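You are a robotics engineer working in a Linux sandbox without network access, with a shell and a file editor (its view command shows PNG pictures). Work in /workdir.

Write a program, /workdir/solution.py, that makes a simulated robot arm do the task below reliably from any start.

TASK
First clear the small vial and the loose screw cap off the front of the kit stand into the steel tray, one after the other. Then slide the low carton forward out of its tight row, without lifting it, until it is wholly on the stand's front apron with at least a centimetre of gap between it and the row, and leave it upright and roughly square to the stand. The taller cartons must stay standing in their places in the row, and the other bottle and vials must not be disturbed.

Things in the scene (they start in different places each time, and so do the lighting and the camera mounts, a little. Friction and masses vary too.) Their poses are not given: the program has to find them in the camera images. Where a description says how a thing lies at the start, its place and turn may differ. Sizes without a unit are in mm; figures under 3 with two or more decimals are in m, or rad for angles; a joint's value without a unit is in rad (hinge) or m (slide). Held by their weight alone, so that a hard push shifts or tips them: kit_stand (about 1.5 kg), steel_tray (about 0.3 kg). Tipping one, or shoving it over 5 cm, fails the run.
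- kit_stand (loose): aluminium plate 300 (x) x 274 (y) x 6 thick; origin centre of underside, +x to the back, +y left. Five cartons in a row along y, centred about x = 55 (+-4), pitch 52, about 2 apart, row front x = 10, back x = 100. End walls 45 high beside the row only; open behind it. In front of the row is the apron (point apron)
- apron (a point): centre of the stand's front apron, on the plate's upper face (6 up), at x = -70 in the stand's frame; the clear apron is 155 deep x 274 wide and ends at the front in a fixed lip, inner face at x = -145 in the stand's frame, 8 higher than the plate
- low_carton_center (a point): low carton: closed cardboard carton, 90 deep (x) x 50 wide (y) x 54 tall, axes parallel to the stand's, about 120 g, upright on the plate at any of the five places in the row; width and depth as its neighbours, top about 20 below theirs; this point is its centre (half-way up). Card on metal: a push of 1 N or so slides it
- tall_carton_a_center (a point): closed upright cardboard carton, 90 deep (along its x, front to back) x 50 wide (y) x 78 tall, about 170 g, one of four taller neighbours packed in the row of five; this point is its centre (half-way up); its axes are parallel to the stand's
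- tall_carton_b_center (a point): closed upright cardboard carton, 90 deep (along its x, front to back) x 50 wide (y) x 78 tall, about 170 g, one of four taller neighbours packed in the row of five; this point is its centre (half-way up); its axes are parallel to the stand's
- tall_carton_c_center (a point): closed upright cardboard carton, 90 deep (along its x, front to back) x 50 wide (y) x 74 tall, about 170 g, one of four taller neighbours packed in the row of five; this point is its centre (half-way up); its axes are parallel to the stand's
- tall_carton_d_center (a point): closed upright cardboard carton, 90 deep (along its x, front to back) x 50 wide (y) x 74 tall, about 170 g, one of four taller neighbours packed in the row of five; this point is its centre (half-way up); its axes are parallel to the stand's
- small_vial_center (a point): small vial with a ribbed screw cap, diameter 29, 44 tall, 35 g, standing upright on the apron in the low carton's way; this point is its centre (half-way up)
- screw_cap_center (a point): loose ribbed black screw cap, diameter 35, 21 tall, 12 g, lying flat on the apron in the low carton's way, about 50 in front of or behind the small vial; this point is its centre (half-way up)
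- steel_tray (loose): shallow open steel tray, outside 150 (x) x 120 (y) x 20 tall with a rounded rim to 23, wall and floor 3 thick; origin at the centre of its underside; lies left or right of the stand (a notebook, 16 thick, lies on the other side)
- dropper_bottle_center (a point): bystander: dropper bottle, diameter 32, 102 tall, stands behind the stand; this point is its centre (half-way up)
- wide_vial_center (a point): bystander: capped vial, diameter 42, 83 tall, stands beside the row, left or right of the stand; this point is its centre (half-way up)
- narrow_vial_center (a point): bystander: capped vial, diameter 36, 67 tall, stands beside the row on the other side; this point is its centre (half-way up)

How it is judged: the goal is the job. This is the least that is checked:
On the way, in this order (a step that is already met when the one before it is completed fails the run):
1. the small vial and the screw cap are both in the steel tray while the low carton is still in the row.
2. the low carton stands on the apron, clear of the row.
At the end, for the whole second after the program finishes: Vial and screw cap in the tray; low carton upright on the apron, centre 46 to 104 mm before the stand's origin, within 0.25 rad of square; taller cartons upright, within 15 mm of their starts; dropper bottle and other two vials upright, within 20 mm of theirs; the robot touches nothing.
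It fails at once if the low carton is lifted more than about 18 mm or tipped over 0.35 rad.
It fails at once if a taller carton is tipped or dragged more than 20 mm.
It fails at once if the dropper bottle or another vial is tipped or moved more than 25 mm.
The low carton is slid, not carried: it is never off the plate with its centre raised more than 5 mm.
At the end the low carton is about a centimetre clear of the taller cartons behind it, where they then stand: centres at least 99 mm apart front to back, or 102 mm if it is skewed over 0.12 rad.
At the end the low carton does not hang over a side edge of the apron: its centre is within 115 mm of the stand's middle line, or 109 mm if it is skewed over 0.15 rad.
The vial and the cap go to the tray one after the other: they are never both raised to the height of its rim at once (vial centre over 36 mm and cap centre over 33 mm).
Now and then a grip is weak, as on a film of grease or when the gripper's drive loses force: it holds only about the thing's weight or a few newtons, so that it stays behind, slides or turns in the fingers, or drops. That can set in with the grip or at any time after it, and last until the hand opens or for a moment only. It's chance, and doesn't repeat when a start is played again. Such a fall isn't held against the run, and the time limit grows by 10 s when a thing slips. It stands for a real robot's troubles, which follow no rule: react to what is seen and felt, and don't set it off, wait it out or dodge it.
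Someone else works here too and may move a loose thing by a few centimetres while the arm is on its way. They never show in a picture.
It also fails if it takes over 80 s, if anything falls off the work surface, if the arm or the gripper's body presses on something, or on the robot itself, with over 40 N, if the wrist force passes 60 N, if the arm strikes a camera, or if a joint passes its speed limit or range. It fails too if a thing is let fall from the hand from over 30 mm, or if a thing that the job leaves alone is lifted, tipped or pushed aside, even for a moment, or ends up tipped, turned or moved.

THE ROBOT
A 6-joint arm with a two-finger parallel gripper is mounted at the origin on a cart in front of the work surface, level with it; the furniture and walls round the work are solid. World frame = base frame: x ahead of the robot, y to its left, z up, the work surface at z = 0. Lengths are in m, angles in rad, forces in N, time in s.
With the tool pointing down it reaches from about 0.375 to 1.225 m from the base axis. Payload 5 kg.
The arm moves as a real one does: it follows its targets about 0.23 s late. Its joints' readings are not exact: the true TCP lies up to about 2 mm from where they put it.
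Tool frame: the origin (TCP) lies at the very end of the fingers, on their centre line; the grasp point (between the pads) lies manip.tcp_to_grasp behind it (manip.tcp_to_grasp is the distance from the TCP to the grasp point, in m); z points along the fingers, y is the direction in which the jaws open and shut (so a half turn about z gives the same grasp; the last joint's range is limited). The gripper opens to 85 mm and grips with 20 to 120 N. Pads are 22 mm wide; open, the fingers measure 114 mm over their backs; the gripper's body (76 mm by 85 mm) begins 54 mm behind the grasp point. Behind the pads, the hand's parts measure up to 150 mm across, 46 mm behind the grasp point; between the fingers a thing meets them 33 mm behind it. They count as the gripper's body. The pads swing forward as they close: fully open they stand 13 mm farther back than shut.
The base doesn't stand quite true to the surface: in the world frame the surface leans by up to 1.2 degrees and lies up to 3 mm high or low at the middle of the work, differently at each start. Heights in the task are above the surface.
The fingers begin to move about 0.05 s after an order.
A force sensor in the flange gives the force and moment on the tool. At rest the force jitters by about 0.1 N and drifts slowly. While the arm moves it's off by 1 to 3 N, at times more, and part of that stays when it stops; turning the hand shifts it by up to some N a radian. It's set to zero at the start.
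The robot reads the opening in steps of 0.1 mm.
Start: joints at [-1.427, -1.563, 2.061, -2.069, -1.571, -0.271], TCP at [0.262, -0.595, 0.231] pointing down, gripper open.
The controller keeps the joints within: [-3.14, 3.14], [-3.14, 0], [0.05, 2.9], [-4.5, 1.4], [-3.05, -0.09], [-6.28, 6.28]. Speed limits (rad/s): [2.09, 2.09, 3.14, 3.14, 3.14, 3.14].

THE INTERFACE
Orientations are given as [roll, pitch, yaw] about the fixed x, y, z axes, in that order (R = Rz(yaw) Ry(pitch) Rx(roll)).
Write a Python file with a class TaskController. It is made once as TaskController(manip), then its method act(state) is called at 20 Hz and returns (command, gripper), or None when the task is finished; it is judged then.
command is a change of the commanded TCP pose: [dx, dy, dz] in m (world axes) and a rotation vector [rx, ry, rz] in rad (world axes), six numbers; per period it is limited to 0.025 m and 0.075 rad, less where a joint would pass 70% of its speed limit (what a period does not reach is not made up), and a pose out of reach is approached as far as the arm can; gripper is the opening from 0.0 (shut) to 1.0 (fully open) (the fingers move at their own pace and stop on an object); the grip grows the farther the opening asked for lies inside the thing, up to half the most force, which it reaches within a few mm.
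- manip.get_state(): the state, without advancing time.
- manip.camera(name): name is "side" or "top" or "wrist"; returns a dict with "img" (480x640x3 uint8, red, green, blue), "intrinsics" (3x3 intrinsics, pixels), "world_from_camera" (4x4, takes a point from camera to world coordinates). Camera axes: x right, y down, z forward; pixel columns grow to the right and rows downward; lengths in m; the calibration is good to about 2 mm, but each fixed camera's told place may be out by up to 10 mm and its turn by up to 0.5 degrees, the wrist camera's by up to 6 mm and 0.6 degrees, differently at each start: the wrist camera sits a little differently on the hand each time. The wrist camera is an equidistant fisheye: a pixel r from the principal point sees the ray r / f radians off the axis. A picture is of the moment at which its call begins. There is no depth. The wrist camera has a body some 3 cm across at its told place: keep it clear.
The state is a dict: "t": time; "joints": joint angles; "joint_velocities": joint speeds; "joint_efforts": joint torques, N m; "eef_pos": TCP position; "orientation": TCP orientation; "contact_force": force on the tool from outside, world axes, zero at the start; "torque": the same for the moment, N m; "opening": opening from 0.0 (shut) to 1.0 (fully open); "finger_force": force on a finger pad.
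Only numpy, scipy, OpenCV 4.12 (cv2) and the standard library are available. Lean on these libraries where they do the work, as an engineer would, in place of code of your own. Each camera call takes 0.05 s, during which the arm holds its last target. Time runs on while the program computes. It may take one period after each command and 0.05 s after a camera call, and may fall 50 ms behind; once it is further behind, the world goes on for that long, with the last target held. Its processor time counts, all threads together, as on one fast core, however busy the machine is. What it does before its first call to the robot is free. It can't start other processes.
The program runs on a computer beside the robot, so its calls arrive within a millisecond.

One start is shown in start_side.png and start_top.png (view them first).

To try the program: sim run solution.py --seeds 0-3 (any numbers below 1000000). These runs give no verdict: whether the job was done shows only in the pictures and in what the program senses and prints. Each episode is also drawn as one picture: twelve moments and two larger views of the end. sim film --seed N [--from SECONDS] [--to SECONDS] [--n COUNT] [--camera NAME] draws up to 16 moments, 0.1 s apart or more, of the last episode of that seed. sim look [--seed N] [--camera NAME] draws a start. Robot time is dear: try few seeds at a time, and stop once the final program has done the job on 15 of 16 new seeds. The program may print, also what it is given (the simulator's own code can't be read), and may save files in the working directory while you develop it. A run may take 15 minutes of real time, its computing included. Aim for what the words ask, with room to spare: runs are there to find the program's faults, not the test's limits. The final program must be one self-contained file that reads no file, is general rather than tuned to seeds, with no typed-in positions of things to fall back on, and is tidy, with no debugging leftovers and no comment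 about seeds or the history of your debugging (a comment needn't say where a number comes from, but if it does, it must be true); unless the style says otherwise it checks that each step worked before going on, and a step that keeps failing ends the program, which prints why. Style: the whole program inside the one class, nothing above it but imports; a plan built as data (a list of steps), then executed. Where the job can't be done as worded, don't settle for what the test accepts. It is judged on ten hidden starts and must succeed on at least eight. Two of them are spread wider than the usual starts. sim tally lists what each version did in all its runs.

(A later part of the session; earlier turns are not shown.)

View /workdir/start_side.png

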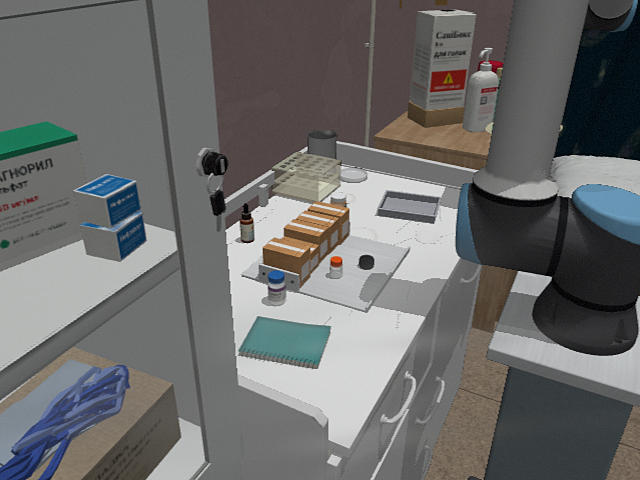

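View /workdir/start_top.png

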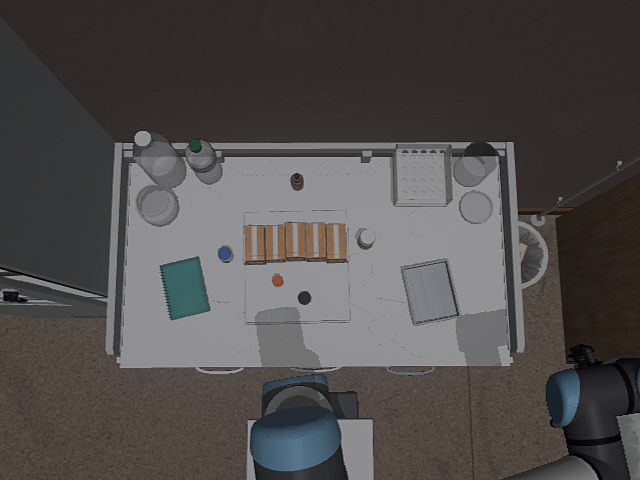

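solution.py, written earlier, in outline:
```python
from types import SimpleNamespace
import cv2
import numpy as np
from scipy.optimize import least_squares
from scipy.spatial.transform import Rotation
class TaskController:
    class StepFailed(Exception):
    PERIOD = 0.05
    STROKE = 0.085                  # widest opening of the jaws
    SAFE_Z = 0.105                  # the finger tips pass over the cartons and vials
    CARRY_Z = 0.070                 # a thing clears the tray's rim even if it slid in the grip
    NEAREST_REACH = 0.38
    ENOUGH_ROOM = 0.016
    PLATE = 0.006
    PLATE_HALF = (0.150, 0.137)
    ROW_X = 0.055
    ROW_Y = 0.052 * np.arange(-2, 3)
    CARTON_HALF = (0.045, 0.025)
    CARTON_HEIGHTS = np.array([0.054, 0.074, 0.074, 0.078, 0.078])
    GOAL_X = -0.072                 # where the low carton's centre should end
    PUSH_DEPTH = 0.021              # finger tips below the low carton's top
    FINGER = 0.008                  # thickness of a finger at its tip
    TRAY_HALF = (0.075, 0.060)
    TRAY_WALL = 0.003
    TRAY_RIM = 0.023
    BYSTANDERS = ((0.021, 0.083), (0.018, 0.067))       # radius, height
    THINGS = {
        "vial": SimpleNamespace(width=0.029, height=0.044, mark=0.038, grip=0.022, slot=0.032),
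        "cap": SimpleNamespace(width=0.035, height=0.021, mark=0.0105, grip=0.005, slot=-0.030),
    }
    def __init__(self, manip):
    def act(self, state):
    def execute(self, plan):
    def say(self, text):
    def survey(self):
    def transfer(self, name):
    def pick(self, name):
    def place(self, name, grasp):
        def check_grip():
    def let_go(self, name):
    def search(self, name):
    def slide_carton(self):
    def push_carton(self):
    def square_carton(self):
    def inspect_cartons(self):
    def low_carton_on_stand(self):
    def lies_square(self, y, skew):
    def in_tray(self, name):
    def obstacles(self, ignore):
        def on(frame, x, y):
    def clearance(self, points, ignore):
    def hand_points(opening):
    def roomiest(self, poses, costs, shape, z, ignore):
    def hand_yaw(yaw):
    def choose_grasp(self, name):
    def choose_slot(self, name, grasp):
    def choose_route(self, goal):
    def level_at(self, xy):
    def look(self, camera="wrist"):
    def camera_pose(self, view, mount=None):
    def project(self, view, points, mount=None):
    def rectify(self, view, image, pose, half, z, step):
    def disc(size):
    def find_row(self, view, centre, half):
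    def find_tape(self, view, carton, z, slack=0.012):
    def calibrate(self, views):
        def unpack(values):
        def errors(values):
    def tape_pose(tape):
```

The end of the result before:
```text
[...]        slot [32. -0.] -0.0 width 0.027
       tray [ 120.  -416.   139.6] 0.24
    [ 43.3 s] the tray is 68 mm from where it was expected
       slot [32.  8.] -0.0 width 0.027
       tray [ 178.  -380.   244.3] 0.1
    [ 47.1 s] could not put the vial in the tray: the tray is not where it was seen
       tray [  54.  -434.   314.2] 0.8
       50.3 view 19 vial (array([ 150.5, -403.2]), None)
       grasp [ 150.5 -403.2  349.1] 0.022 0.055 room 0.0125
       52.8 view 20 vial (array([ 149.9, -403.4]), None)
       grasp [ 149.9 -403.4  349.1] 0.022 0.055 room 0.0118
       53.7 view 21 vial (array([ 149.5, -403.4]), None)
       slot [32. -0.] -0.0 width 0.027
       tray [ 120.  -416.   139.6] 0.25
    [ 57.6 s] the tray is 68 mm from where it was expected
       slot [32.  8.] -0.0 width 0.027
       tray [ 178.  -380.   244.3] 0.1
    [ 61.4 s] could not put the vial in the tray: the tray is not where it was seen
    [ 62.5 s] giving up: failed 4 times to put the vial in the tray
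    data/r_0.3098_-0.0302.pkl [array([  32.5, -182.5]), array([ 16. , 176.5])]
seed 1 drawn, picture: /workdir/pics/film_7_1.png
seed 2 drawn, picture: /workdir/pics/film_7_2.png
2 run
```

```bash
cd /workdir; cat > dev/show.py <<'E'
import sys,pickle,cv2,numpy as np
V,tr=pickle.load(open(sys.argv[1],'rb'))
idx=[int(a) for a in sys.argv[2:]] or range(len(V))
I=[]
for i in idx:
    im=V[i]['img'][...,::-1].copy(); c,_=cv2.findContours(V[i]['clear'].astype(np.uint8),cv2.RETR_LIST,1); cv2.drawContours(im,c,-1,(0,255,0),1)
    cv2.putText(im,f"{i} t={V[i]['state']['t']:.1f}",(5,20),0,.7,(0,0,255),2); I.append(im)
w=3 if len(I)<=12 else 4
while len(I)%w: I.append(I[0]*0)
M=np.vstack([np.hstack(I[k:k+w]) for k in range(0,len(I),w)])
if w==4: M=cv2.resize(M,None,fx=.75,fy=.75,interpolation=cv2.INTER_AREA)
cv2.imwrite('m.png',M)
E
cat > dev/tr.py <<'E'
import sys,pickle,numpy as np
np.set_printoptions(precision=1,suppress=True,linewidth=200)
V,tr=pickle.load(open(sys.argv[1],'rb')); a,b=map(float,sys.argv[2:4]); k=int(sys.argv[4]) if len(sys.argv)>4 else 1
for st,T,j,W in tr[::k]:
    if a<=st['t']<=b:
        Wi=np.linalg.inv(W); print(f"{st['t']:.2f}",(Wi@np.r_[st['eef_pos'],1])[:3]*1e3,(Wi@T)[:3,3]*1e3,st['contact_force'],f"{j*1e3:.0f} {st['opening']*85:.1f} {st['finger_force']:.1f}")
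E
python3 dev/show.py data/r_0.3523_0.0037.pkl; cp m.png m1.png;  python3 dev/show.py data/r_0.3098_-0.0302.pkl 5 6 7 8 9 10; python3 - <<'E'
import pickle,numpy as np
for f in ('data/r_0.3523_0.0037.pkl','data/r_0.3098_-0.0302.pkl'):
    V,tr=pickle.load(open(f,'rb'))
    print([(round(s['t'],2),round(s['contact_force'][2])) for s,*_ in tr if abs(s['contact_force'][2])>6])
E
python3 dev/tr.py data/r_0.3523_0.0037.pkl 20.8 24.2;python3 dev/tr.py data/r_0.3523_0.0037.pkl 15.5 17.5
```

View /workdir/m1.png

View /workdir/m.png

```text
[(10.02, 26), (10.07, 8), (10.12, 9), (10.17, 10), (10.22, 9), (10.27, 6), (16.52, 32), (16.57, 52), (16.62, 52), (16.68, 36), (16.73, 21), (16.77, 16), (16.82, 12), (22.43, 27), (22.48, 10), (22.52, 11), (22.57, 11), (34.08, 28), (34.12, 10), (34.17, 11), (34.23, 11), (34.27, 11), (40.08, 39), (40.13, 60), (40.18, 60), (40.23, 40), (40.28, 21), (40.33, 15), (40.38, 13)]
[(10.11, 26), (10.16, 7), (10.21, 8), (10.26, 9), (10.31, 9), (18.08, 30), (18.13, 40), (18.18, 37), (18.23, 24), (18.28, 14), (18.33, 11), (18.38, 9), (26.85, 24), (41.07, 23), (55.35, 24)]
20.82 [-54.8 -40.5  48.5] [-54.9 -40.4  47. ] [1.7 5.7 0.6] 61 61.0 0.0
20.88 [-54.9 -40.5  48. ] [-54.6 -40.6  46.3] [ 1.5  5.3 -0.3] 61 61.0 0.0
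20.98 [-54.9 -40.4  47.4] [-54.1 -40.9  45. ] [2.1 5.9 0.1] 61 61.0 0.0
21.02 [-54.9 -40.5  47.2] [-53.3 -41.4  43. ] [2.  5.8 0.3] 61 61.0 0.0
21.07 [-54.8 -40.5  46.9] [-52.5 -41.9  41. ] [1.7 5.5 0.5] 61 61.0 0.0
21.12 [-54.6 -40.6  46.4] [-51.7 -42.4  39. ] [1.8 5.8 0.5] 61 61.0 0.0
21.18 [-54.2 -40.8  45.5] [-51.  -42.8  37. ] [ 2.6  5.9 -0.3] 61 61.0 0.0
21.23 [-53.7 -41.1  44.3] [-50.4 -43.2  35.7] [ 1.9  5.6 -0.4] 61 61.0 0.0
21.27 [-53.2 -41.5  42.8] [-50.2 -43.3  35. ] [ 2.   6.9 -0.1] 61 61.0 0.0
21.32 [-52.5 -41.9  41.2] [-50.2 -43.3  34.1] [1.9 6.3 0.3] 61 61.0 0.0
21.38 [-52.  -42.2  39.6] [-50.2 -43.3  32.3] [1.5 5.6 0.1] 61 61.0 0.0
21.43 [-51.4 -42.6  38.3] [-50.2 -43.3  29.7] [2.  6.1 0.5] 61 61.0 0.0
21.48 [-51.  -42.8  36.9] [-50.2 -43.3  27. ] [1.7 6.5 0.6] 61 61.0 0.0
21.52 [-50.7 -43.   35.5] [-50.2 -43.3  24.3] [1.9 6.4 0.6] 61 61.0 0.0
21.57 [-50.5 -43.1  33.9] [-50.2 -43.3  21.7] [1.8 6.1 0.8] 61 61.0 0.0
21.62 [-50.4 -43.2  31.9] [-50.2 -43.3  19. ] [ 1.6  5.4 -0. ] 61 61.0 0.0
21.68 [-50.3 -43.3  29.7] [-50.2 -43.3  16.3] [1.8 6.  0.6] 61 61.0 0.0
21.73 [-50.2 -43.3  27.4] [-50.2 -43.3  13.7] [1.7 5.6 1.2] 61 61.0 0.0
21.77 [-50.2 -43.3  25. ] [-50.2 -43.3  11.9] [3.1 6.2 0.4] 61 61.0 0.0
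21.82 [-50.1 -43.3  22.5] [-50.2 -43.3  11. ] [2.2 6.6 1.4] 61 61.0 0.0
21.88 [-50.1 -43.3  19.9] [-50.2 -43.3  11. ] [2.1 5.8 0.6] 61 61.0 0.0
21.93 [-50.2 -43.3  17.6] [-50.2 -43.3  11. ] [ 1.1  5.6 -0.4] 61 61.0 0.0
21.98 [-50.2 -43.3  15.7] [-50.2 -43.3  11. ] [ 1.1  5.5 -1.1] 61 61.0 0.0
22.02 [-50.2 -43.3  14.2] [-50.2 -43.3  11. ] [ 1.9  5.9 -0.5] 61 61.0 0.0
22.07 [-50.2 -43.3  13.1] [-50.2 -43.3  11. ] [2.6 6.2 0. ] 61 61.0 0.0
22.12 [-50.2 -43.3  12.4] [-50.2 -43.3  11. ] [ 2.1  6.2 -0.3] 61 61.0 0.0
22.18 [-50.2 -43.3  11.9] [-50.2 -43.3  11. ] [ 2.   6.3 -0.2] 25 61.0 0.0
22.23 [-50.2 -43.3  11.6] [-50.2 -43.3  11. ] [2.4 5.9 0.3] 25 61.0 0.0
22.27 [-50.2 -43.3  11.4] [-50.2 -43.3  11. ] [2.5 5.8 0.4] 25 55.2 0.0
22.32 [-50.2 -43.3  11.2] [-50.2 -43.3  11. ] [ 2.1  6.3 -0.2] 25 47.9 0.0
22.38 [-50.2 -43.3  11.2] [-50.2 -43.3  11. ] [2.  5.8 0.4] 25 40.4 0.0
22.43 [-50.2 -43.3  11.1] [-50.2 -43.3  11. ] [-3.8  8.3 27.3] 25 33.1 32.6
22.48 [-49.7 -43.6  11.4] [-50.2 -43.3  11. ] [1.2 6.8 9.5] 25 32.2 59.0
22.52 [-49.7 -43.6  11.4] [-50.2 -43.3  11. ] [ 0.3  6.5 10.9] 25 32.2 58.9
22.57 [-49.7 -43.6  11.4] [-50.2 -43.3  12. ] [ 0.1  7.1 11.4] 25 32.2 59.0
22.62 [-49.8 -43.5  11.3] [-50.2 -43.3  13.9] [1.4 5.7 0.2] 25 32.0 61.3
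22.68 [-50.1 -43.4  11.2] [-50.2 -43.3  16.9] [2.1 6.1 0.2] 25 32.5 49.4
22.73 [-50.2 -43.3  11.4] [-50.2 -43.3  20.8] [ 2.4  6.  -0.1] 25 34.1 7.5
22.77 [-50.2 -43.3  12.1] [-50.2 -43.3  25.8] [2.8 6.2 0.1] 25 34.4 1.7
22.82 [-50.3 -43.3  13.4] [-50.2 -43.3  31.7] [ 2.6  6.  -0.2] 25 34.4 0.8
22.88 [-50.3 -43.3  15.4] [-50.2 -43.3  37.6] [ 2.4  6.7 -0.1] 25 34.4 0.7
22.93 [-50.3 -43.3  18.3] [-50.2 -43.3  43.5] [ 2.4  6.9 -0.4] 25 34.4 0.6
22.98 [-50.2 -43.3  21.9] [-50.2 -43.3  49.4] [ 2.1  6.1 -0.4] 25 34.4 0.5
23.02 [-50.2 -43.3  26.3] [-50.2 -43.3  55.3] [ 1.8  6.6 -0.6] 25 34.0 0.1
23.07 [-50.1 -43.4  31.2] [-50.1 -43.4  35.3] [ 1.8  7.4 -0.6] 25 26.7 0.0
23.12 [-50.1 -43.4  36.3] [-50.1 -43.4  31.2] [ 1.4  5.8 -1.7] 25 25.1 0.0
23.18 [-49.8 -43.5  40.4] [-50.1 -43.4  31.2] [2.9 6.2 2.3] 25 25.0 0.0
23.23 [-49.5 -43.7  40.8] [-50.1 -43.4  31.2] [3.1 6.3 1. ] 25 25.0 0.0
23.27 [-49.6 -43.6  39. ] [-50.1 -43.4  31.2] [1.9 6.5 0.5] 25 25.0 0.0
23.32 [-49.9 -43.5  36.9] [-50.1 -43.4  31.2] [ 1.2  6.1 -0.2] 47 25.0 0.0
23.38 [-50.  -43.4  35.1] [-50.1 -43.4  31.2] [1.8 5.6 0.1] 47 25.0 0.0
23.43 [-50.1 -43.4  33.8] [-50.1 -43.4  31.2] [ 2.3  6.5 -0. ] 47 31.0 0.0
23.48 [-50.1 -43.4  32.9] [-50.1 -43.4  31.2] [2.3 6.4 0.1] 47 38.2 0.0
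23.52 [-50.1 -43.4  32.3] [-50.1 -43.4  31.2] [2.2 6.5 0.2] 47 45.5 0.0
23.57 [-50.1 -43.4  31.9] [-50.1 -43.4  31.2] [2.2 6.7 0.3] 47 46.9 0.0
23.62 [-50.1 -43.4  31.7] [-50.1 -43.4  31.2] [2.2 6.3 0.4] 47 47.0 0.0
23.68 [-50.1 -43.4  31.5] [-50.1 -43.4  32.7] [2.  6.4 0.3] 47 47.0 0.0
23.73 [-50.1 -43.4  31.4] [-50.1 -43.4  35.8] [ 2.1  6.6 -0. ] 47 47.0 0.0
23.77 [-50.1 -43.4  31.4] [-50.1 -43.4  40.4] [2.3 6.6 0.2] 47 47.0 0.0
23.82 [-50.2 -43.3  31.8] [-50.1 -43.4  46.5] [ 3.1  5.9 -0.2] 47 47.0 0.0
23.88 [-50.2 -43.3  32.9] [-50.1 -43.4  54.2] [ 2.2  6.5 -0.5] 47 47.0 0.0
23.93 [-50.2 -43.3  34.9] [-50.1 -43.4  63.5] [ 2.3  6.1 -1.2] 47 47.0 0.0
23.98 [-50.2 -43.4  38.1] [-50.1 -43.4  72.7] [ 2.7  7.3 -0.9] 47 47.0 0.0
24.02 [-50.2 -43.4  42.5] [-50.1 -43.4  81.9] [ 2.1  7.  -1.7] 47 47.0 0.0
24.07 [-50.1 -43.4  48.3] [-50.1 -43.4  89.6] [ 1.7  6.  -1.4] 47 47.0 0.0
24.12 [-50.  -43.5  55. ] [-50.1 -43.4  95.8] [ 2.   5.8 -0.5] 47 47.0 0.0
24.18 [-49.9 -43.5  62.5] [-50.1 -43.4 100.4] [1.7 6.6 1.2] 47 47.0 0.0
15.53 [-118.9 -351.2   69.2] [-119.  -351.2   58.5] [ 2.2  5.4 -0.4] 19 26.2 60.9
15.57 [-118.9 -351.2   68.1] [-119.  -351.2   54.7] [ 1.9  5.1 -0.5] 19 26.2 60.9
15.62 [-118.9 -351.3   66.5] [-119.  -351.2   51.6] [ 1.6  5.2 -0.5] 19 26.2 60.9
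15.68 [-118.9 -351.3   64.3] [-119.  -351.2   49.3] [1.7 5.7 0.1] 19 26.2 60.9
15.72 [-118.9 -351.3   61.7] [-119.  -351.2   47.8] [ 1.7  5.6 -0.4] 19 26.2 60.9
15.78 [-118.9 -351.3   58.8] [-119.  -351.2   47. ] [ 2.1  5.9 -1.5] 19 26.2 60.9
15.82 [-118.9 -351.2   56.1] [-119.  -351.2   46.6] [ 1.9  6.1 -1.1] 19 26.2 60.9
15.88 [-119.  -351.2   53.6] [-119.  -351.2   45.8] [ 1.4  5.1 -0.5] 19 26.2 60.9
15.93 [-119.  -351.2   51.5] [-119.  -351.2   44.5] [ 1.7  6.1 -0.6] 19 26.2 60.9
15.97 [-119.  -351.1   49.9] [-119.  -351.2   43.3] [ 1.7  5.1 -0.2] 19 26.2 60.9
16.02 [-119.  -351.1   48.6] [-119.  -351.2   42.1] [1.3 5.4 0.4] 19 26.2 60.9
16.07 [-119.  -351.2   47.4] [-119.  -351.2   40.8] [ 1.6  4.8 -0.2] 19 26.2 60.9
16.12 [-119.  -351.2   46.1] [-119.  -351.2   39.6] [ 1.9  4.9 -0.1] 19 26.2 60.9
16.18 [-119.  -351.2   44.9] [-119.  -351.2   38.4] [1.5 5.5 0.2] 19 26.2 60.9
16.23 [-119.  -351.2   43.7] [-119.  -351.2   37.1] [1.5 5.5 0.3] 19 26.2 60.9
16.27 [-119.  -351.2   42.5] [-119.  -351.2   35.9] [ 2.1  6.2 -0.1] 19 26.2 60.9
16.32 [-119.  -351.2   41.3] [-119.  -351.2   34.6] [2.4 6.  0.1] 19 26.2 60.9
16.38 [-119.  -351.2   40.1] [-119.  -351.2   33.4] [2.  4.9 0.3] 19 26.2 60.9
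16.43 [-119.  -351.2   38.8] [-119.  -351.2   32.2] [2.4 4.8 0.1] 19 26.2 60.9
16.48 [-119.  -351.2   37.6] [-119.  -351.2   30.9] [ 1.6  5.4 -0.4] 19 26.2 60.9
16.52 [-118.6 -351.8   37. ] [-118.6 -351.8   37. ] [ 0.1  8.9 32.4] 19 26.2 64.2
16.57 [-118.  -352.9   36.7] [-118.6 -351.8   37. ] [-0.6 11.  51.6] 19 26.2 66.2
16.62 [-117.6 -353.7   36.7] [-118.6 -351.8   37. ] [-0.6 10.9 52.4] 19 26.2 66.3
16.68 [-117.6 -353.7   36.9] [-118.6 -351.8   37. ] [ 0.7  7.2 35.7] 19 26.2 64.5
16.73 [-117.7 -353.6   37.1] [-118.6 -351.8   37. ] [ 3.   4.1 21. ] 19 26.2 63.1
16.77 [-117.9 -353.3   37.2] [-118.6 -351.8   37. ] [ 3.1  4.1 15.9] 39 26.2 62.5
16.82 [-118.  -353.    37.2] [-118.6 -351.8   37. ] [ 2.4  4.4 12.3] 39 26.2 62.2
16.88 [-118.4 -352.3   36.9] [-118.6 -351.8   37. ] [ 1.8  6.  -0.4] 39 32.2 0.0
16.93 [-118.6 -351.9   36.7] [-118.6 -351.8   37. ] [ 2.1  5.6 -0.2] 39 38.2 0.0
16.98 [-118.6 -351.8   36.8] [-118.6 -351.8   37. ] [ 2.   5.4 -0.2] 39 38.7 0.0
17.02 [-118.6 -351.8   36.8] [-118.6 -351.8   37. ] [1.7 5.4 0. ] 39 38.7 0.0
17.07 [-118.6 -351.8   36.9] [-118.6 -351.8   38.6] [ 2.1  5.2 -0.2] 39 38.7 0.0
17.12 [-118.6 -351.8   36.9] [-118.6 -351.8   41.8] [1.9 5.7 0.2] 39 38.7 0.0
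17.18 [-118.6 -351.8   37. ] [-118.6 -351.8   46.7] [ 2.1  5.7 -0.4] 39 38.7 0.0
17.23 [-118.7 -351.8   37.5] [-118.6 -351.8   53.2] [ 1.8  6.  -0.9] 39 38.7 0.0
17.27 [-118.7 -351.7   38.7] [-118.6 -351.8   61.3] [ 1.8  5.3 -0.4] 39 38.7 0.0
17.32 [-118.7 -351.7   40.8] [-118.6 -351.8   71. ] [ 2.1  5.3 -2.2] 39 38.7 0.0
17.38 [-118.7 -351.7   44.2] [-118.6 -351.8   80.7] [ 2.2  4.9 -2.2] 39 38.7 0.0
17.43 [-118.7 -351.7   48.9] [-118.6 -351.8   88.8] [ 1.8  5.2 -1.9] 39 38.7 0.0
17.48 [-118.6 -351.8   54.9] [-118.6 -351.8   95.3] [ 2.7  5.5 -1. ] 39 38.7 0.0
```

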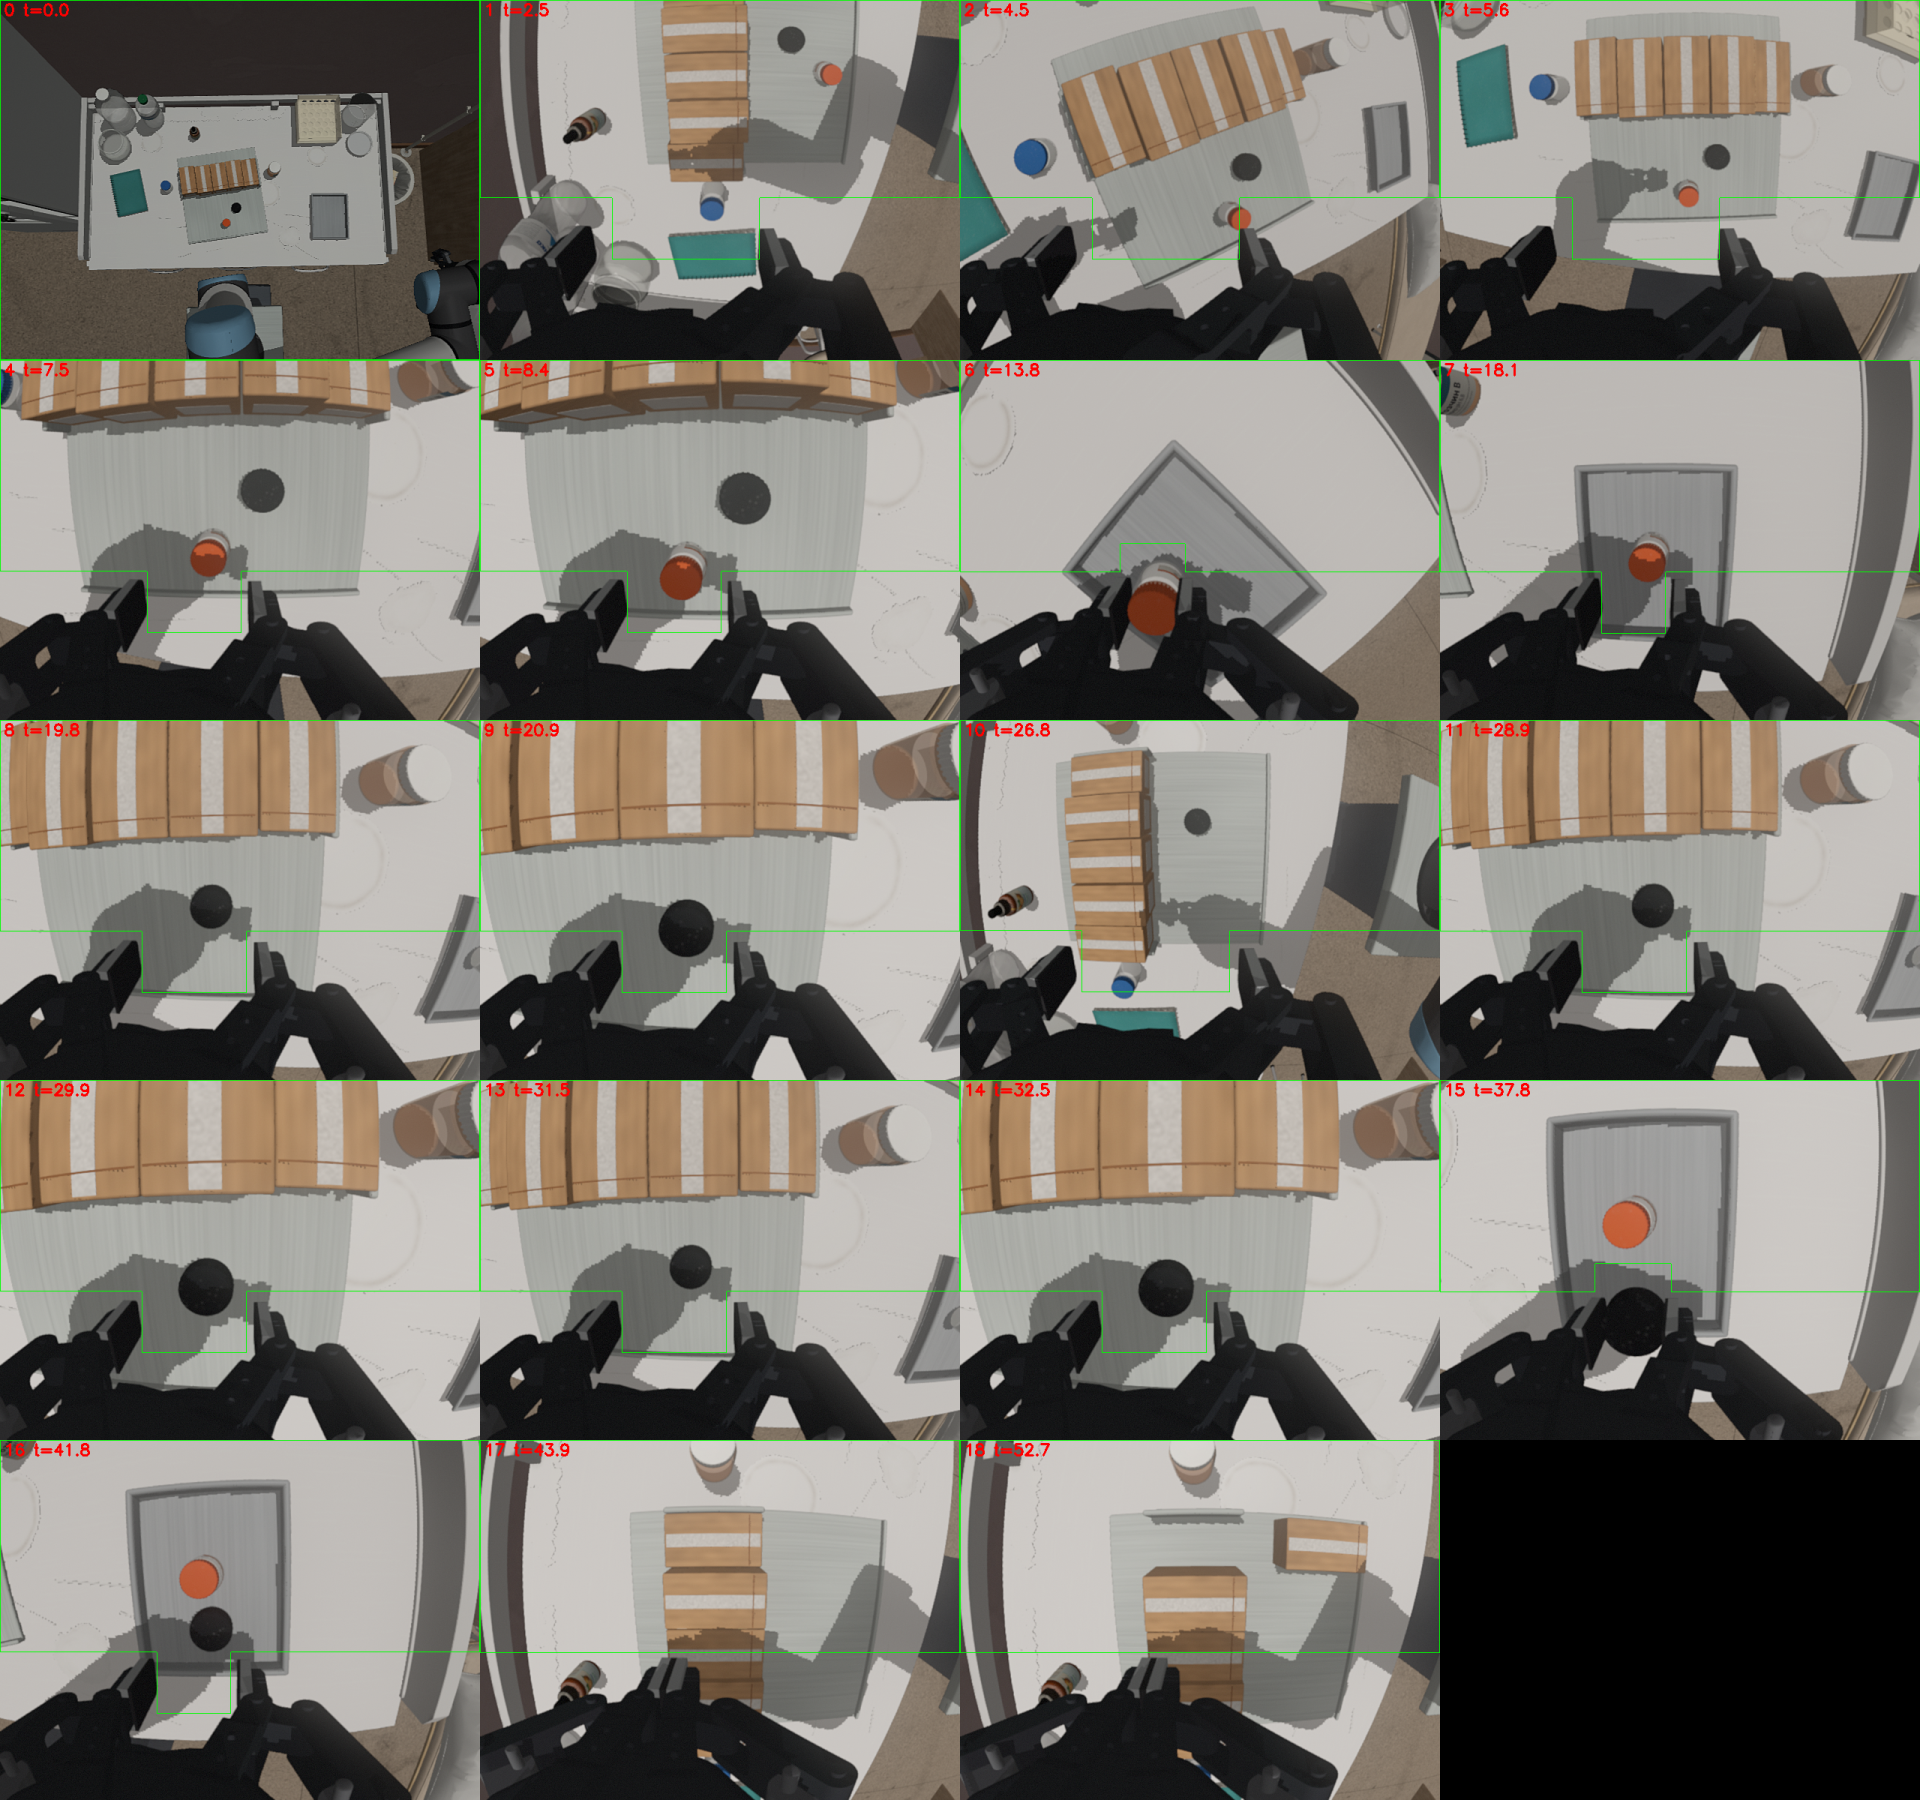

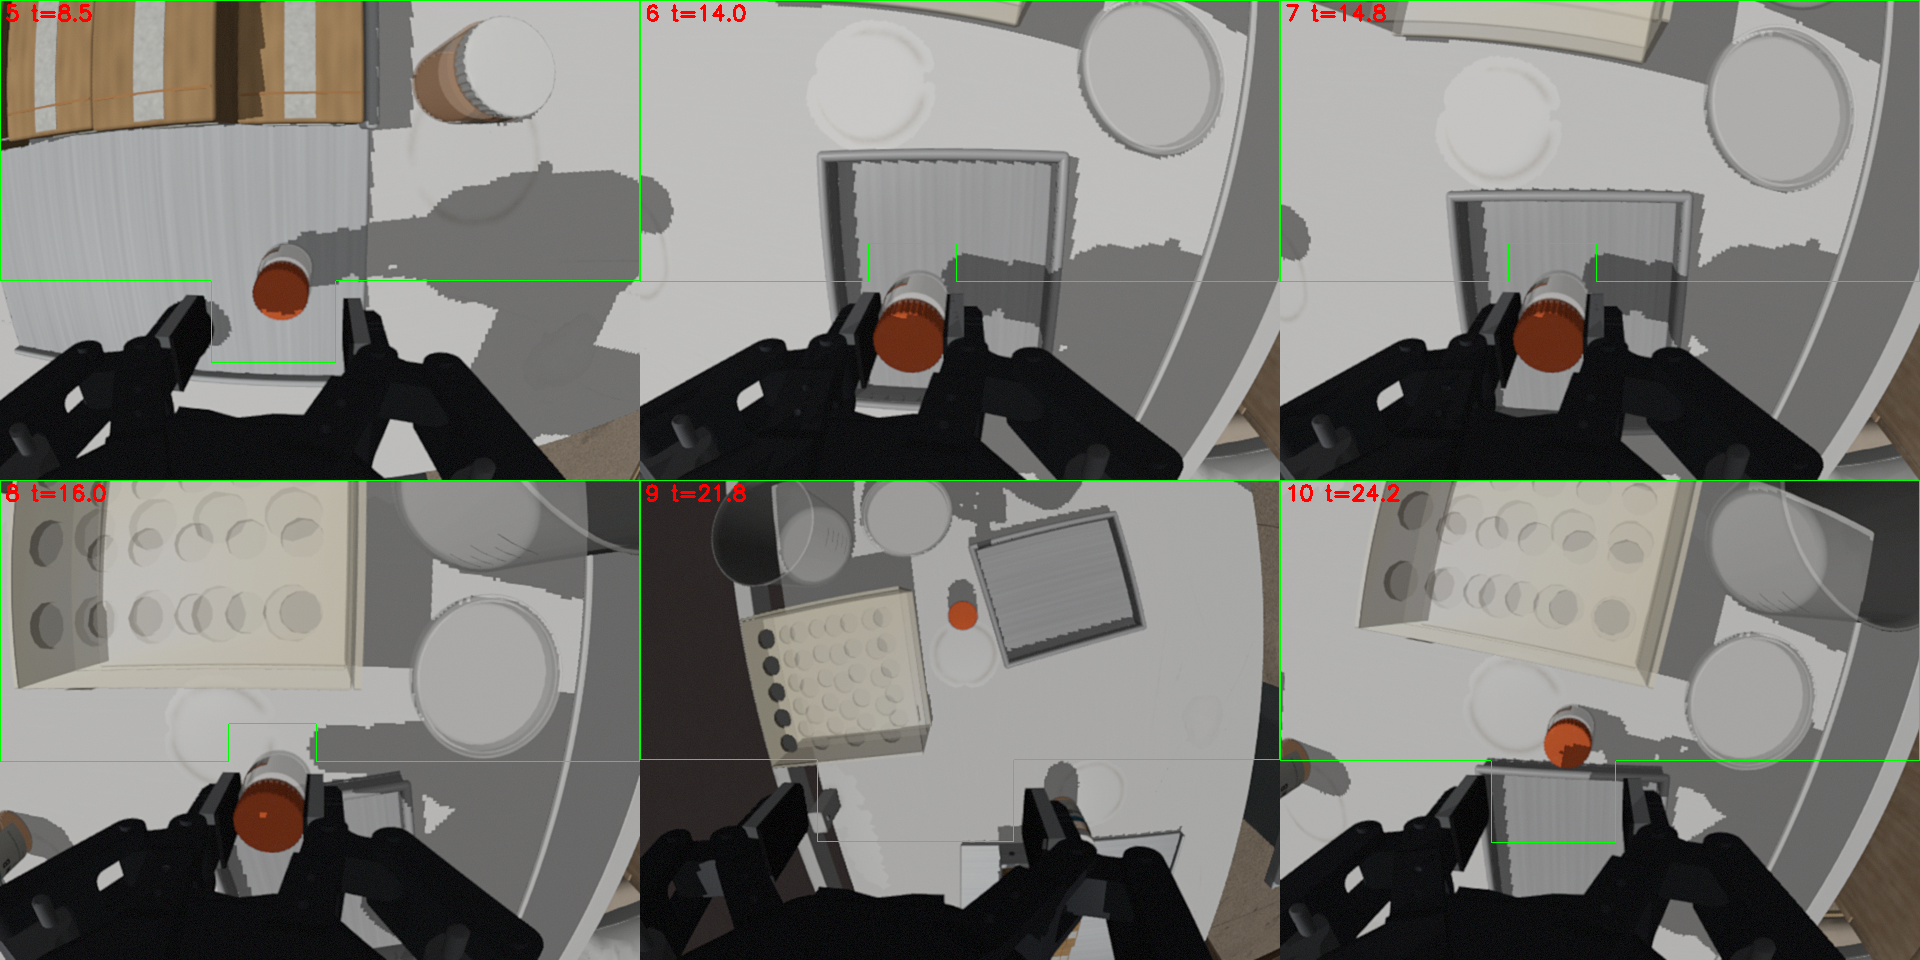

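```bash
cd /workdir; cat > dev/off2.py <<'E'
import sys,glob,pickle,time,numpy as np,cv2
sys.path.insert(0,'.')
from solution import TaskController as TC
from scipy.optimize import least_squares
from scipy.spatial.transform import Rotation as R
np.set_printoptions(precision=2,suppress=True,linewidth=200)
class M:
    def get_state(s): return s.st
    def camera(s,n): return s.c
def look(t,st,c,n='wrist'):
    t.manip.c=c; t.state=st; return t.look(n)
for fa,fr in (('data/a_0.5745_0.0580.pkl','data/r_0.3523_0.0037.pkl'),('data/a_0.6236_0.0736.pkl','data/r_0.3098_-0.0302.pkl')):
    L,_=pickle.load(open(fa,'rb')); V,tr=pickle.load(open(fr,'rb')); m=M(); m.st=L[0][1]; t=TC(m)
    t.work=V[4]['work']; t.mount=V[4]['mount']
    A=[look(t,e[1],e[2]) for e in L if e[0]=='wrist']
    B=[look(t,v['state'],dict(img=v['img'],intrinsics=v['K'],world_from_camera=v['pose'])) for v in V[1:4]]
    for v,b in zip(V[1:4],B):
        t.state=v['state']; X=np.linalg.inv(t.tool_pose())@b.pose; print(X[:3,3]*1e3,np.degrees(R.from_matrix(X[:3,:3]).as_rotvec()),b.intrinsics[0],v['state']['joint_velocities'])
    tops=np.array([60,84,80,84,80])/1e3
    S=[]
    for v in A+B:
        tp=[t.find_tape(v,(.055,y,0),z) for y,z in zip(t.ROW_Y,tops)]; f=[i for i in range(5) if tp[i] is not None]
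        S.append((v,f,t.project(v,np.array([tp[i] for i in f])) if f else None))
    print([s[1] for s in S])
    def run(idx,free):
        def err(x,show=False):
            mount=t.matrix(x[:3],x[3:6]); ends=x[10:].reshape(5,2,3); out=[]
            for i in idx:
                v,f,p=S[i]
                if not f: continue
                q=t.project(v,ends[f],mount); c=v.intrinsics[:2,2]; d=q-c; r2=(d**2).sum(-1,keepdims=True)/390**2
                q=c+d*(1+x[6]+x[7]*r2)+x[8:10]*100
                out.append((q-p).ravel())
                if show: print('    ',i,'mean',(q-p).reshape(-1,2).mean(0),'rms',np.sqrt(((q-p)**2).mean()).round(2))
            return np.concatenate(out+[x[:3]/.04,x[3:6]/.07,x[6:10]*np.where(free,1,1e5)])
        g=[(.055+e*.045,y,z) for y,z in zip(t.ROW_Y,tops) for e in (-1,1)]
        r=least_squares(err,np.r_[np.zeros(10),np.ravel(g)],x_scale=.001); x=r.x; e=x[10:].reshape(5,2,3); ew=t.transform(t.work,e)
        h=ew[:,:,2].mean(1)-tops
        print(idx,free,'mount',x[:3]*1e3,np.degrees(x[3:6]),'intr',x[6:10]*100,'h',h*1e3,'len',np.linalg.norm(e[:,1]-e[:,0],axis=1)*1e3,'pitch',np.diff(e[:,0,1]).mean()*1e3)
        if len(idx)>6: err(x,True)
    for fr_ in ([0,0,0,0],[1,0,0,0],[1,1,1,1]):
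        run([0,1,2,4,5],fr_); run([6,7,8],fr_); run(range(9),fr_)
E
python3 dev/off2.py
```

```text
[  68.21   19.21 -142.38] [-12.25 -12.28  89.39] [390.62   0.   320.23] [ 0.01  0.01 -0.   -0.    0.    0.02]
[  68.21   19.21 -142.38] [-12.25 -12.28  89.39] [390.62   0.   320.23] [ 0.01  0.    0.01 -0.01 -0.01 -0.02]
[  68.21   19.21 -142.38] [-12.25 -12.28  89.39] [390.62   0.   320.23] [-0.02 -0.01 -0.    0.02  0.02 -0.04]
[[0, 1, 2, 3, 4], [0, 1, 2], [0, 1, 2, 3, 4], [], [2, 3, 4], [3, 4], [1, 2, 3, 4], [0, 1, 2, 3, 4], [0, 1, 2, 3, 4]]
[0, 1, 2, 4, 5] [0, 0, 0, 0] mount [ 4.71 -1.06 -0.76] [0.22 0.04 0.77] intr [ 0. -0. -0.  0.] h [2.65 2.28 2.41 3.15 3.  ] len [85.97 86.59 86.16 85.86 86.07] pitch 51.82622882136478
[6, 7, 8] [0, 0, 0, 0] mount [  5.33 -10.38   4.86] [-0.99 -0.79  2.91] intr [ 0.  0.  0. -0.] h [-3.59 -2.1  -0.81  0.59  2.38] len [85.2  84.75 84.61 84.24 84.01] pitch 51.20163437164797
range(0, 9) [0, 0, 0, 0] mount [ 3.89 -3.1  -0.74] [-0.05  0.29  0.37] intr [ 0.  0. -0. -0.] h [-0.39 -0.47  0.16  1.28  1.41] len [86.71 86.79 86.63 86.27 86.32] pitch 52.15887127987179
     0 mean [-0.06 -0.13] rms 0.22
     1 mean [-0.02  0.31] rms 0.23
     2 mean [-0.13  0.33] rms 0.3
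     4 mean [-0.35  0.3 ] rms 0.39
     5 mean [ 0.46 -0.1 ] rms 0.37
     6 mean [ 0.54 -0.04] rms 0.43
     7 mean [-0.29 -1.03] rms 0.78
     8 mean [0.09 0.55] rms 0.42
[0, 1, 2, 4, 5] [1, 0, 0, 0] mount [ 4.8  -1.31 -0.7 ] [0.26 0.02 0.77] intr [ 0.62 -0.   -0.    0.  ] h [1.25 0.81 0.82 1.47 1.09] len [85.72 86.42 86.05 85.88 86.16] pitch 51.780107709116365
[6, 7, 8] [1, 0, 0, 0] mount [ 3.92 -7.46  1.42] [-0.12 -0.29  2.13] intr [3.06 0.   0.   0.  ] h [-2.97 -1.93 -0.78 -0.13  0.57] len [83.45 83.35 83.22 83.01 82.92] pitch 50.337227872987
range(0, 9) [1, 0, 0, 0] mount [ 3.89 -3.06 -0.91] [-0.04  0.29  0.37] intr [ 0.07  0.   -0.   -0.  ] h [-0.4  -0.46  0.16  1.28  1.38] len [86.69 86.78 86.62 86.27 86.33] pitch 52.157521882876765
     0 mean [-0.07 -0.12] rms 0.21
     1 mean [-0.01  0.31] rms 0.23
     2 mean [-0.13  0.33] rms 0.3
     4 mean [-0.36  0.3 ] rms 0.39
     5 mean [ 0.46 -0.1 ] rms 0.38
     6 mean [ 0.54 -0.04] rms 0.43
     7 mean [-0.29 -1.03] rms 0.78
     8 mean [0.09 0.54] rms 0.41
[0, 1, 2, 4, 5] [1, 1, 1, 1] mount [ 4.64 -0.9  -0.4 ] [-0.3  -0.22  0.83] intr [ 0.98 -0.4  -1.75  4.57] h [-0.    0.31  0.33  0.81  0.16] len [85.93 86.42 85.97 85.75 86.13] pitch 51.716482852245576
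[6, 7, 8] [1, 1, 1, 1] mount [ 4.37 -6.61  1.7 ] [-0.71  0.29  1.84] intr [3.71 0.69 4.02 6.02] h [-2.71 -1.7  -0.46  0.14  0.77] len [82.58 82.55 82.45 82.25 82.11] pitch 49.86715604807234
range(0, 9) [1, 1, 1, 1] mount [ 3.85 -3.41 -0.35] [0.44 0.31 0.37] intr [-0.08 -0.19  0.1  -3.69] h [ 0.06 -0.37  0.1   1.21  1.46] len [86.6  86.77 86.61 86.26 86.3 ] pitch 52.14527776690346
     0 mean [-0.05 -0.14] rms 0.23
     1 mean [-0.02  0.3 ] rms 0.23
     2 mean [-0.13  0.33] rms 0.3
     4 mean [-0.35  0.3 ] rms 0.38
     5 mean [ 0.47 -0.08] rms 0.37
     6 mean [ 0.54 -0.02] rms 0.44
     7 mean [-0.29 -1.03] rms 0.77
     8 mean [0.06 0.52] rms 0.39
[  68.21   19.21 -142.38] [-12.25 -12.28  89.39] [390.62   0.   320.23] [ 0.01  0.01 -0.01 -0.    0.    0.02]
[  68.2    19.21 -142.38] [-12.25 -12.28  89.39] [390.62   0.   320.23] [ 0.01  0.    0.01 -0.01 -0.01 -0.02]
[  68.2    19.21 -142.38] [-12.25 -12.28  89.39] [390.62   0.   320.23] [-0.02 -0.01  0.    0.01  0.03 -0.04]
[[0, 1, 2, 3, 4], [0, 1, 2], [0, 1, 2, 3, 4], [], [2, 3, 4], [2, 3, 4], [1, 2, 3, 4], [0, 1, 2, 3, 4], [0, 1, 2, 3, 4]]
[0, 1, 2, 4, 5] [0, 0, 0, 0] mount [ 0.61 -3.36 -1.37] [ 0.05 -0.31  0.31] intr [ 0. -0. -0. -0.] h [0.56 0.66 2.08 3.14 4.38] len [85.93 86.09 85.96 85.98 86.  ] pitch 51.65045500323142
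[6, 7, 8] [0, 0, 0, 0] mount [ 3.3  -9.07 -3.07] [-0.9  -1.04  1.15] intr [ 0. -0.  0. -0.] h [-1.43  0.76  2.81  4.81  6.73] len [86.32 86.15 85.63 85.67 85.72] pitch 51.74809767817141
range(0, 9) [0, 0, 0, 0] mount [ 0.04 -4.48 -3.33] [-0.14 -0.12 -0.05] intr [-0. -0. -0. -0.] h [-0.62  0.11  2.14  3.4   4.67] len [86.74 86.87 86.46 86.43 86.4 ] pitch 52.04084118521215
     0 mean [-0.06 -0.1 ] rms 0.17
     1 mean [-0.1  0.3] rms 0.28
     2 mean [-0.25  0.39] rms 0.35
     4 mean [-0.33  0.34] rms 0.41
     5 mean [ 0.39 -0.27] rms 0.36
     6 mean [ 0.34 -0.11] rms 0.27
     7 mean [-0.15 -0.65] rms 0.52
     8 mean [0.22 0.23] rms 0.24
[0, 1, 2, 4, 5] [1, 0, 0, 0] mount [ 0.61 -3.71 -1.3 ] [ 0.08 -0.31  0.3 ] intr [ 0.7 -0.  -0.   0. ] h [-1.16 -1.07  0.33  1.22  2.17] len [85.75 85.98 85.89 86.   86.1 ] pitch 51.624726668954025
[6, 7, 8] [1, 0, 0, 0] mount [ 0.54 -5.82 -5.63] [ 0.07 -0.37  0.57] intr [ 3.16 -0.    0.    0.  ] h [-1.06  0.31  2.01  3.03  3.8 ] len [84.37 84.64 84.13 84.3  84.39] pitch 50.75301067744138
range(0, 9) [1, 0, 0, 0] mount [ 0.04 -4.56 -2.96] [-0.16 -0.12 -0.05] intr [-0.14  0.   -0.   -0.  ] h [-0.59  0.1   2.13  3.42  4.74] len [86.75 86.88 86.47 86.42 86.38] pitch 52.04003822501334
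     0 mean [-0.04 -0.12] rms 0.17
     1 mean [-0.11  0.29] rms 0.28
     2 mean [-0.25  0.39] rms 0.35
     4 mean [-0.32  0.34] rms 0.4
     5 mean [ 0.38 -0.27] rms 0.36
     6 mean [ 0.33 -0.1 ] rms 0.26
     7 mean [-0.16 -0.65] rms 0.52
     8 mean [0.22 0.24] rms 0.24
[0, 1, 2, 4, 5] [1, 1, 1, 1] mount [ 0.48 -3.48 -1.12] [-0.27 -0.69  0.31] intr [ 0.94 -0.07 -2.72  2.95] h [-1.94 -1.4  -0.12  0.64  1.32] len [85.71 85.82 85.78 85.94 86.11] pitch 51.58391533827057
[6, 7, 8] [1, 1, 1, 1] mount [ 1.11 -5.42 -4.92] [-0.46  0.07  0.35] intr [3.46 0.3  3.17 4.8 ] h [-0.83  0.49  2.34  3.4   4.16] len [83.82 84.08 83.56 83.73 83.81] pitch 50.408862272942265
range(0, 9) [1, 1, 1, 1] mount [ 0.01 -4.81 -2.55] [ 0.39 -0.22 -0.05] intr [-0.24 -0.15 -0.66 -4.04] h [-0.3   0.17  2.04  3.41  4.87] len [86.68 86.86 86.46 86.41 86.36] pitch 52.03805049170485
     0 mean [-0.05 -0.13] rms 0.17
     1 mean [-0.1  0.3] rms 0.3
     2 mean [-0.24  0.39] rms 0.35
     4 mean [-0.33  0.32] rms 0.4
     5 mean [ 0.39 -0.24] rms 0.35
     6 mean [ 0.34 -0.09] rms 0.27
     7 mean [-0.16 -0.64] rms 0.51
     8 mean [0.2  0.22] rms 0.23
```

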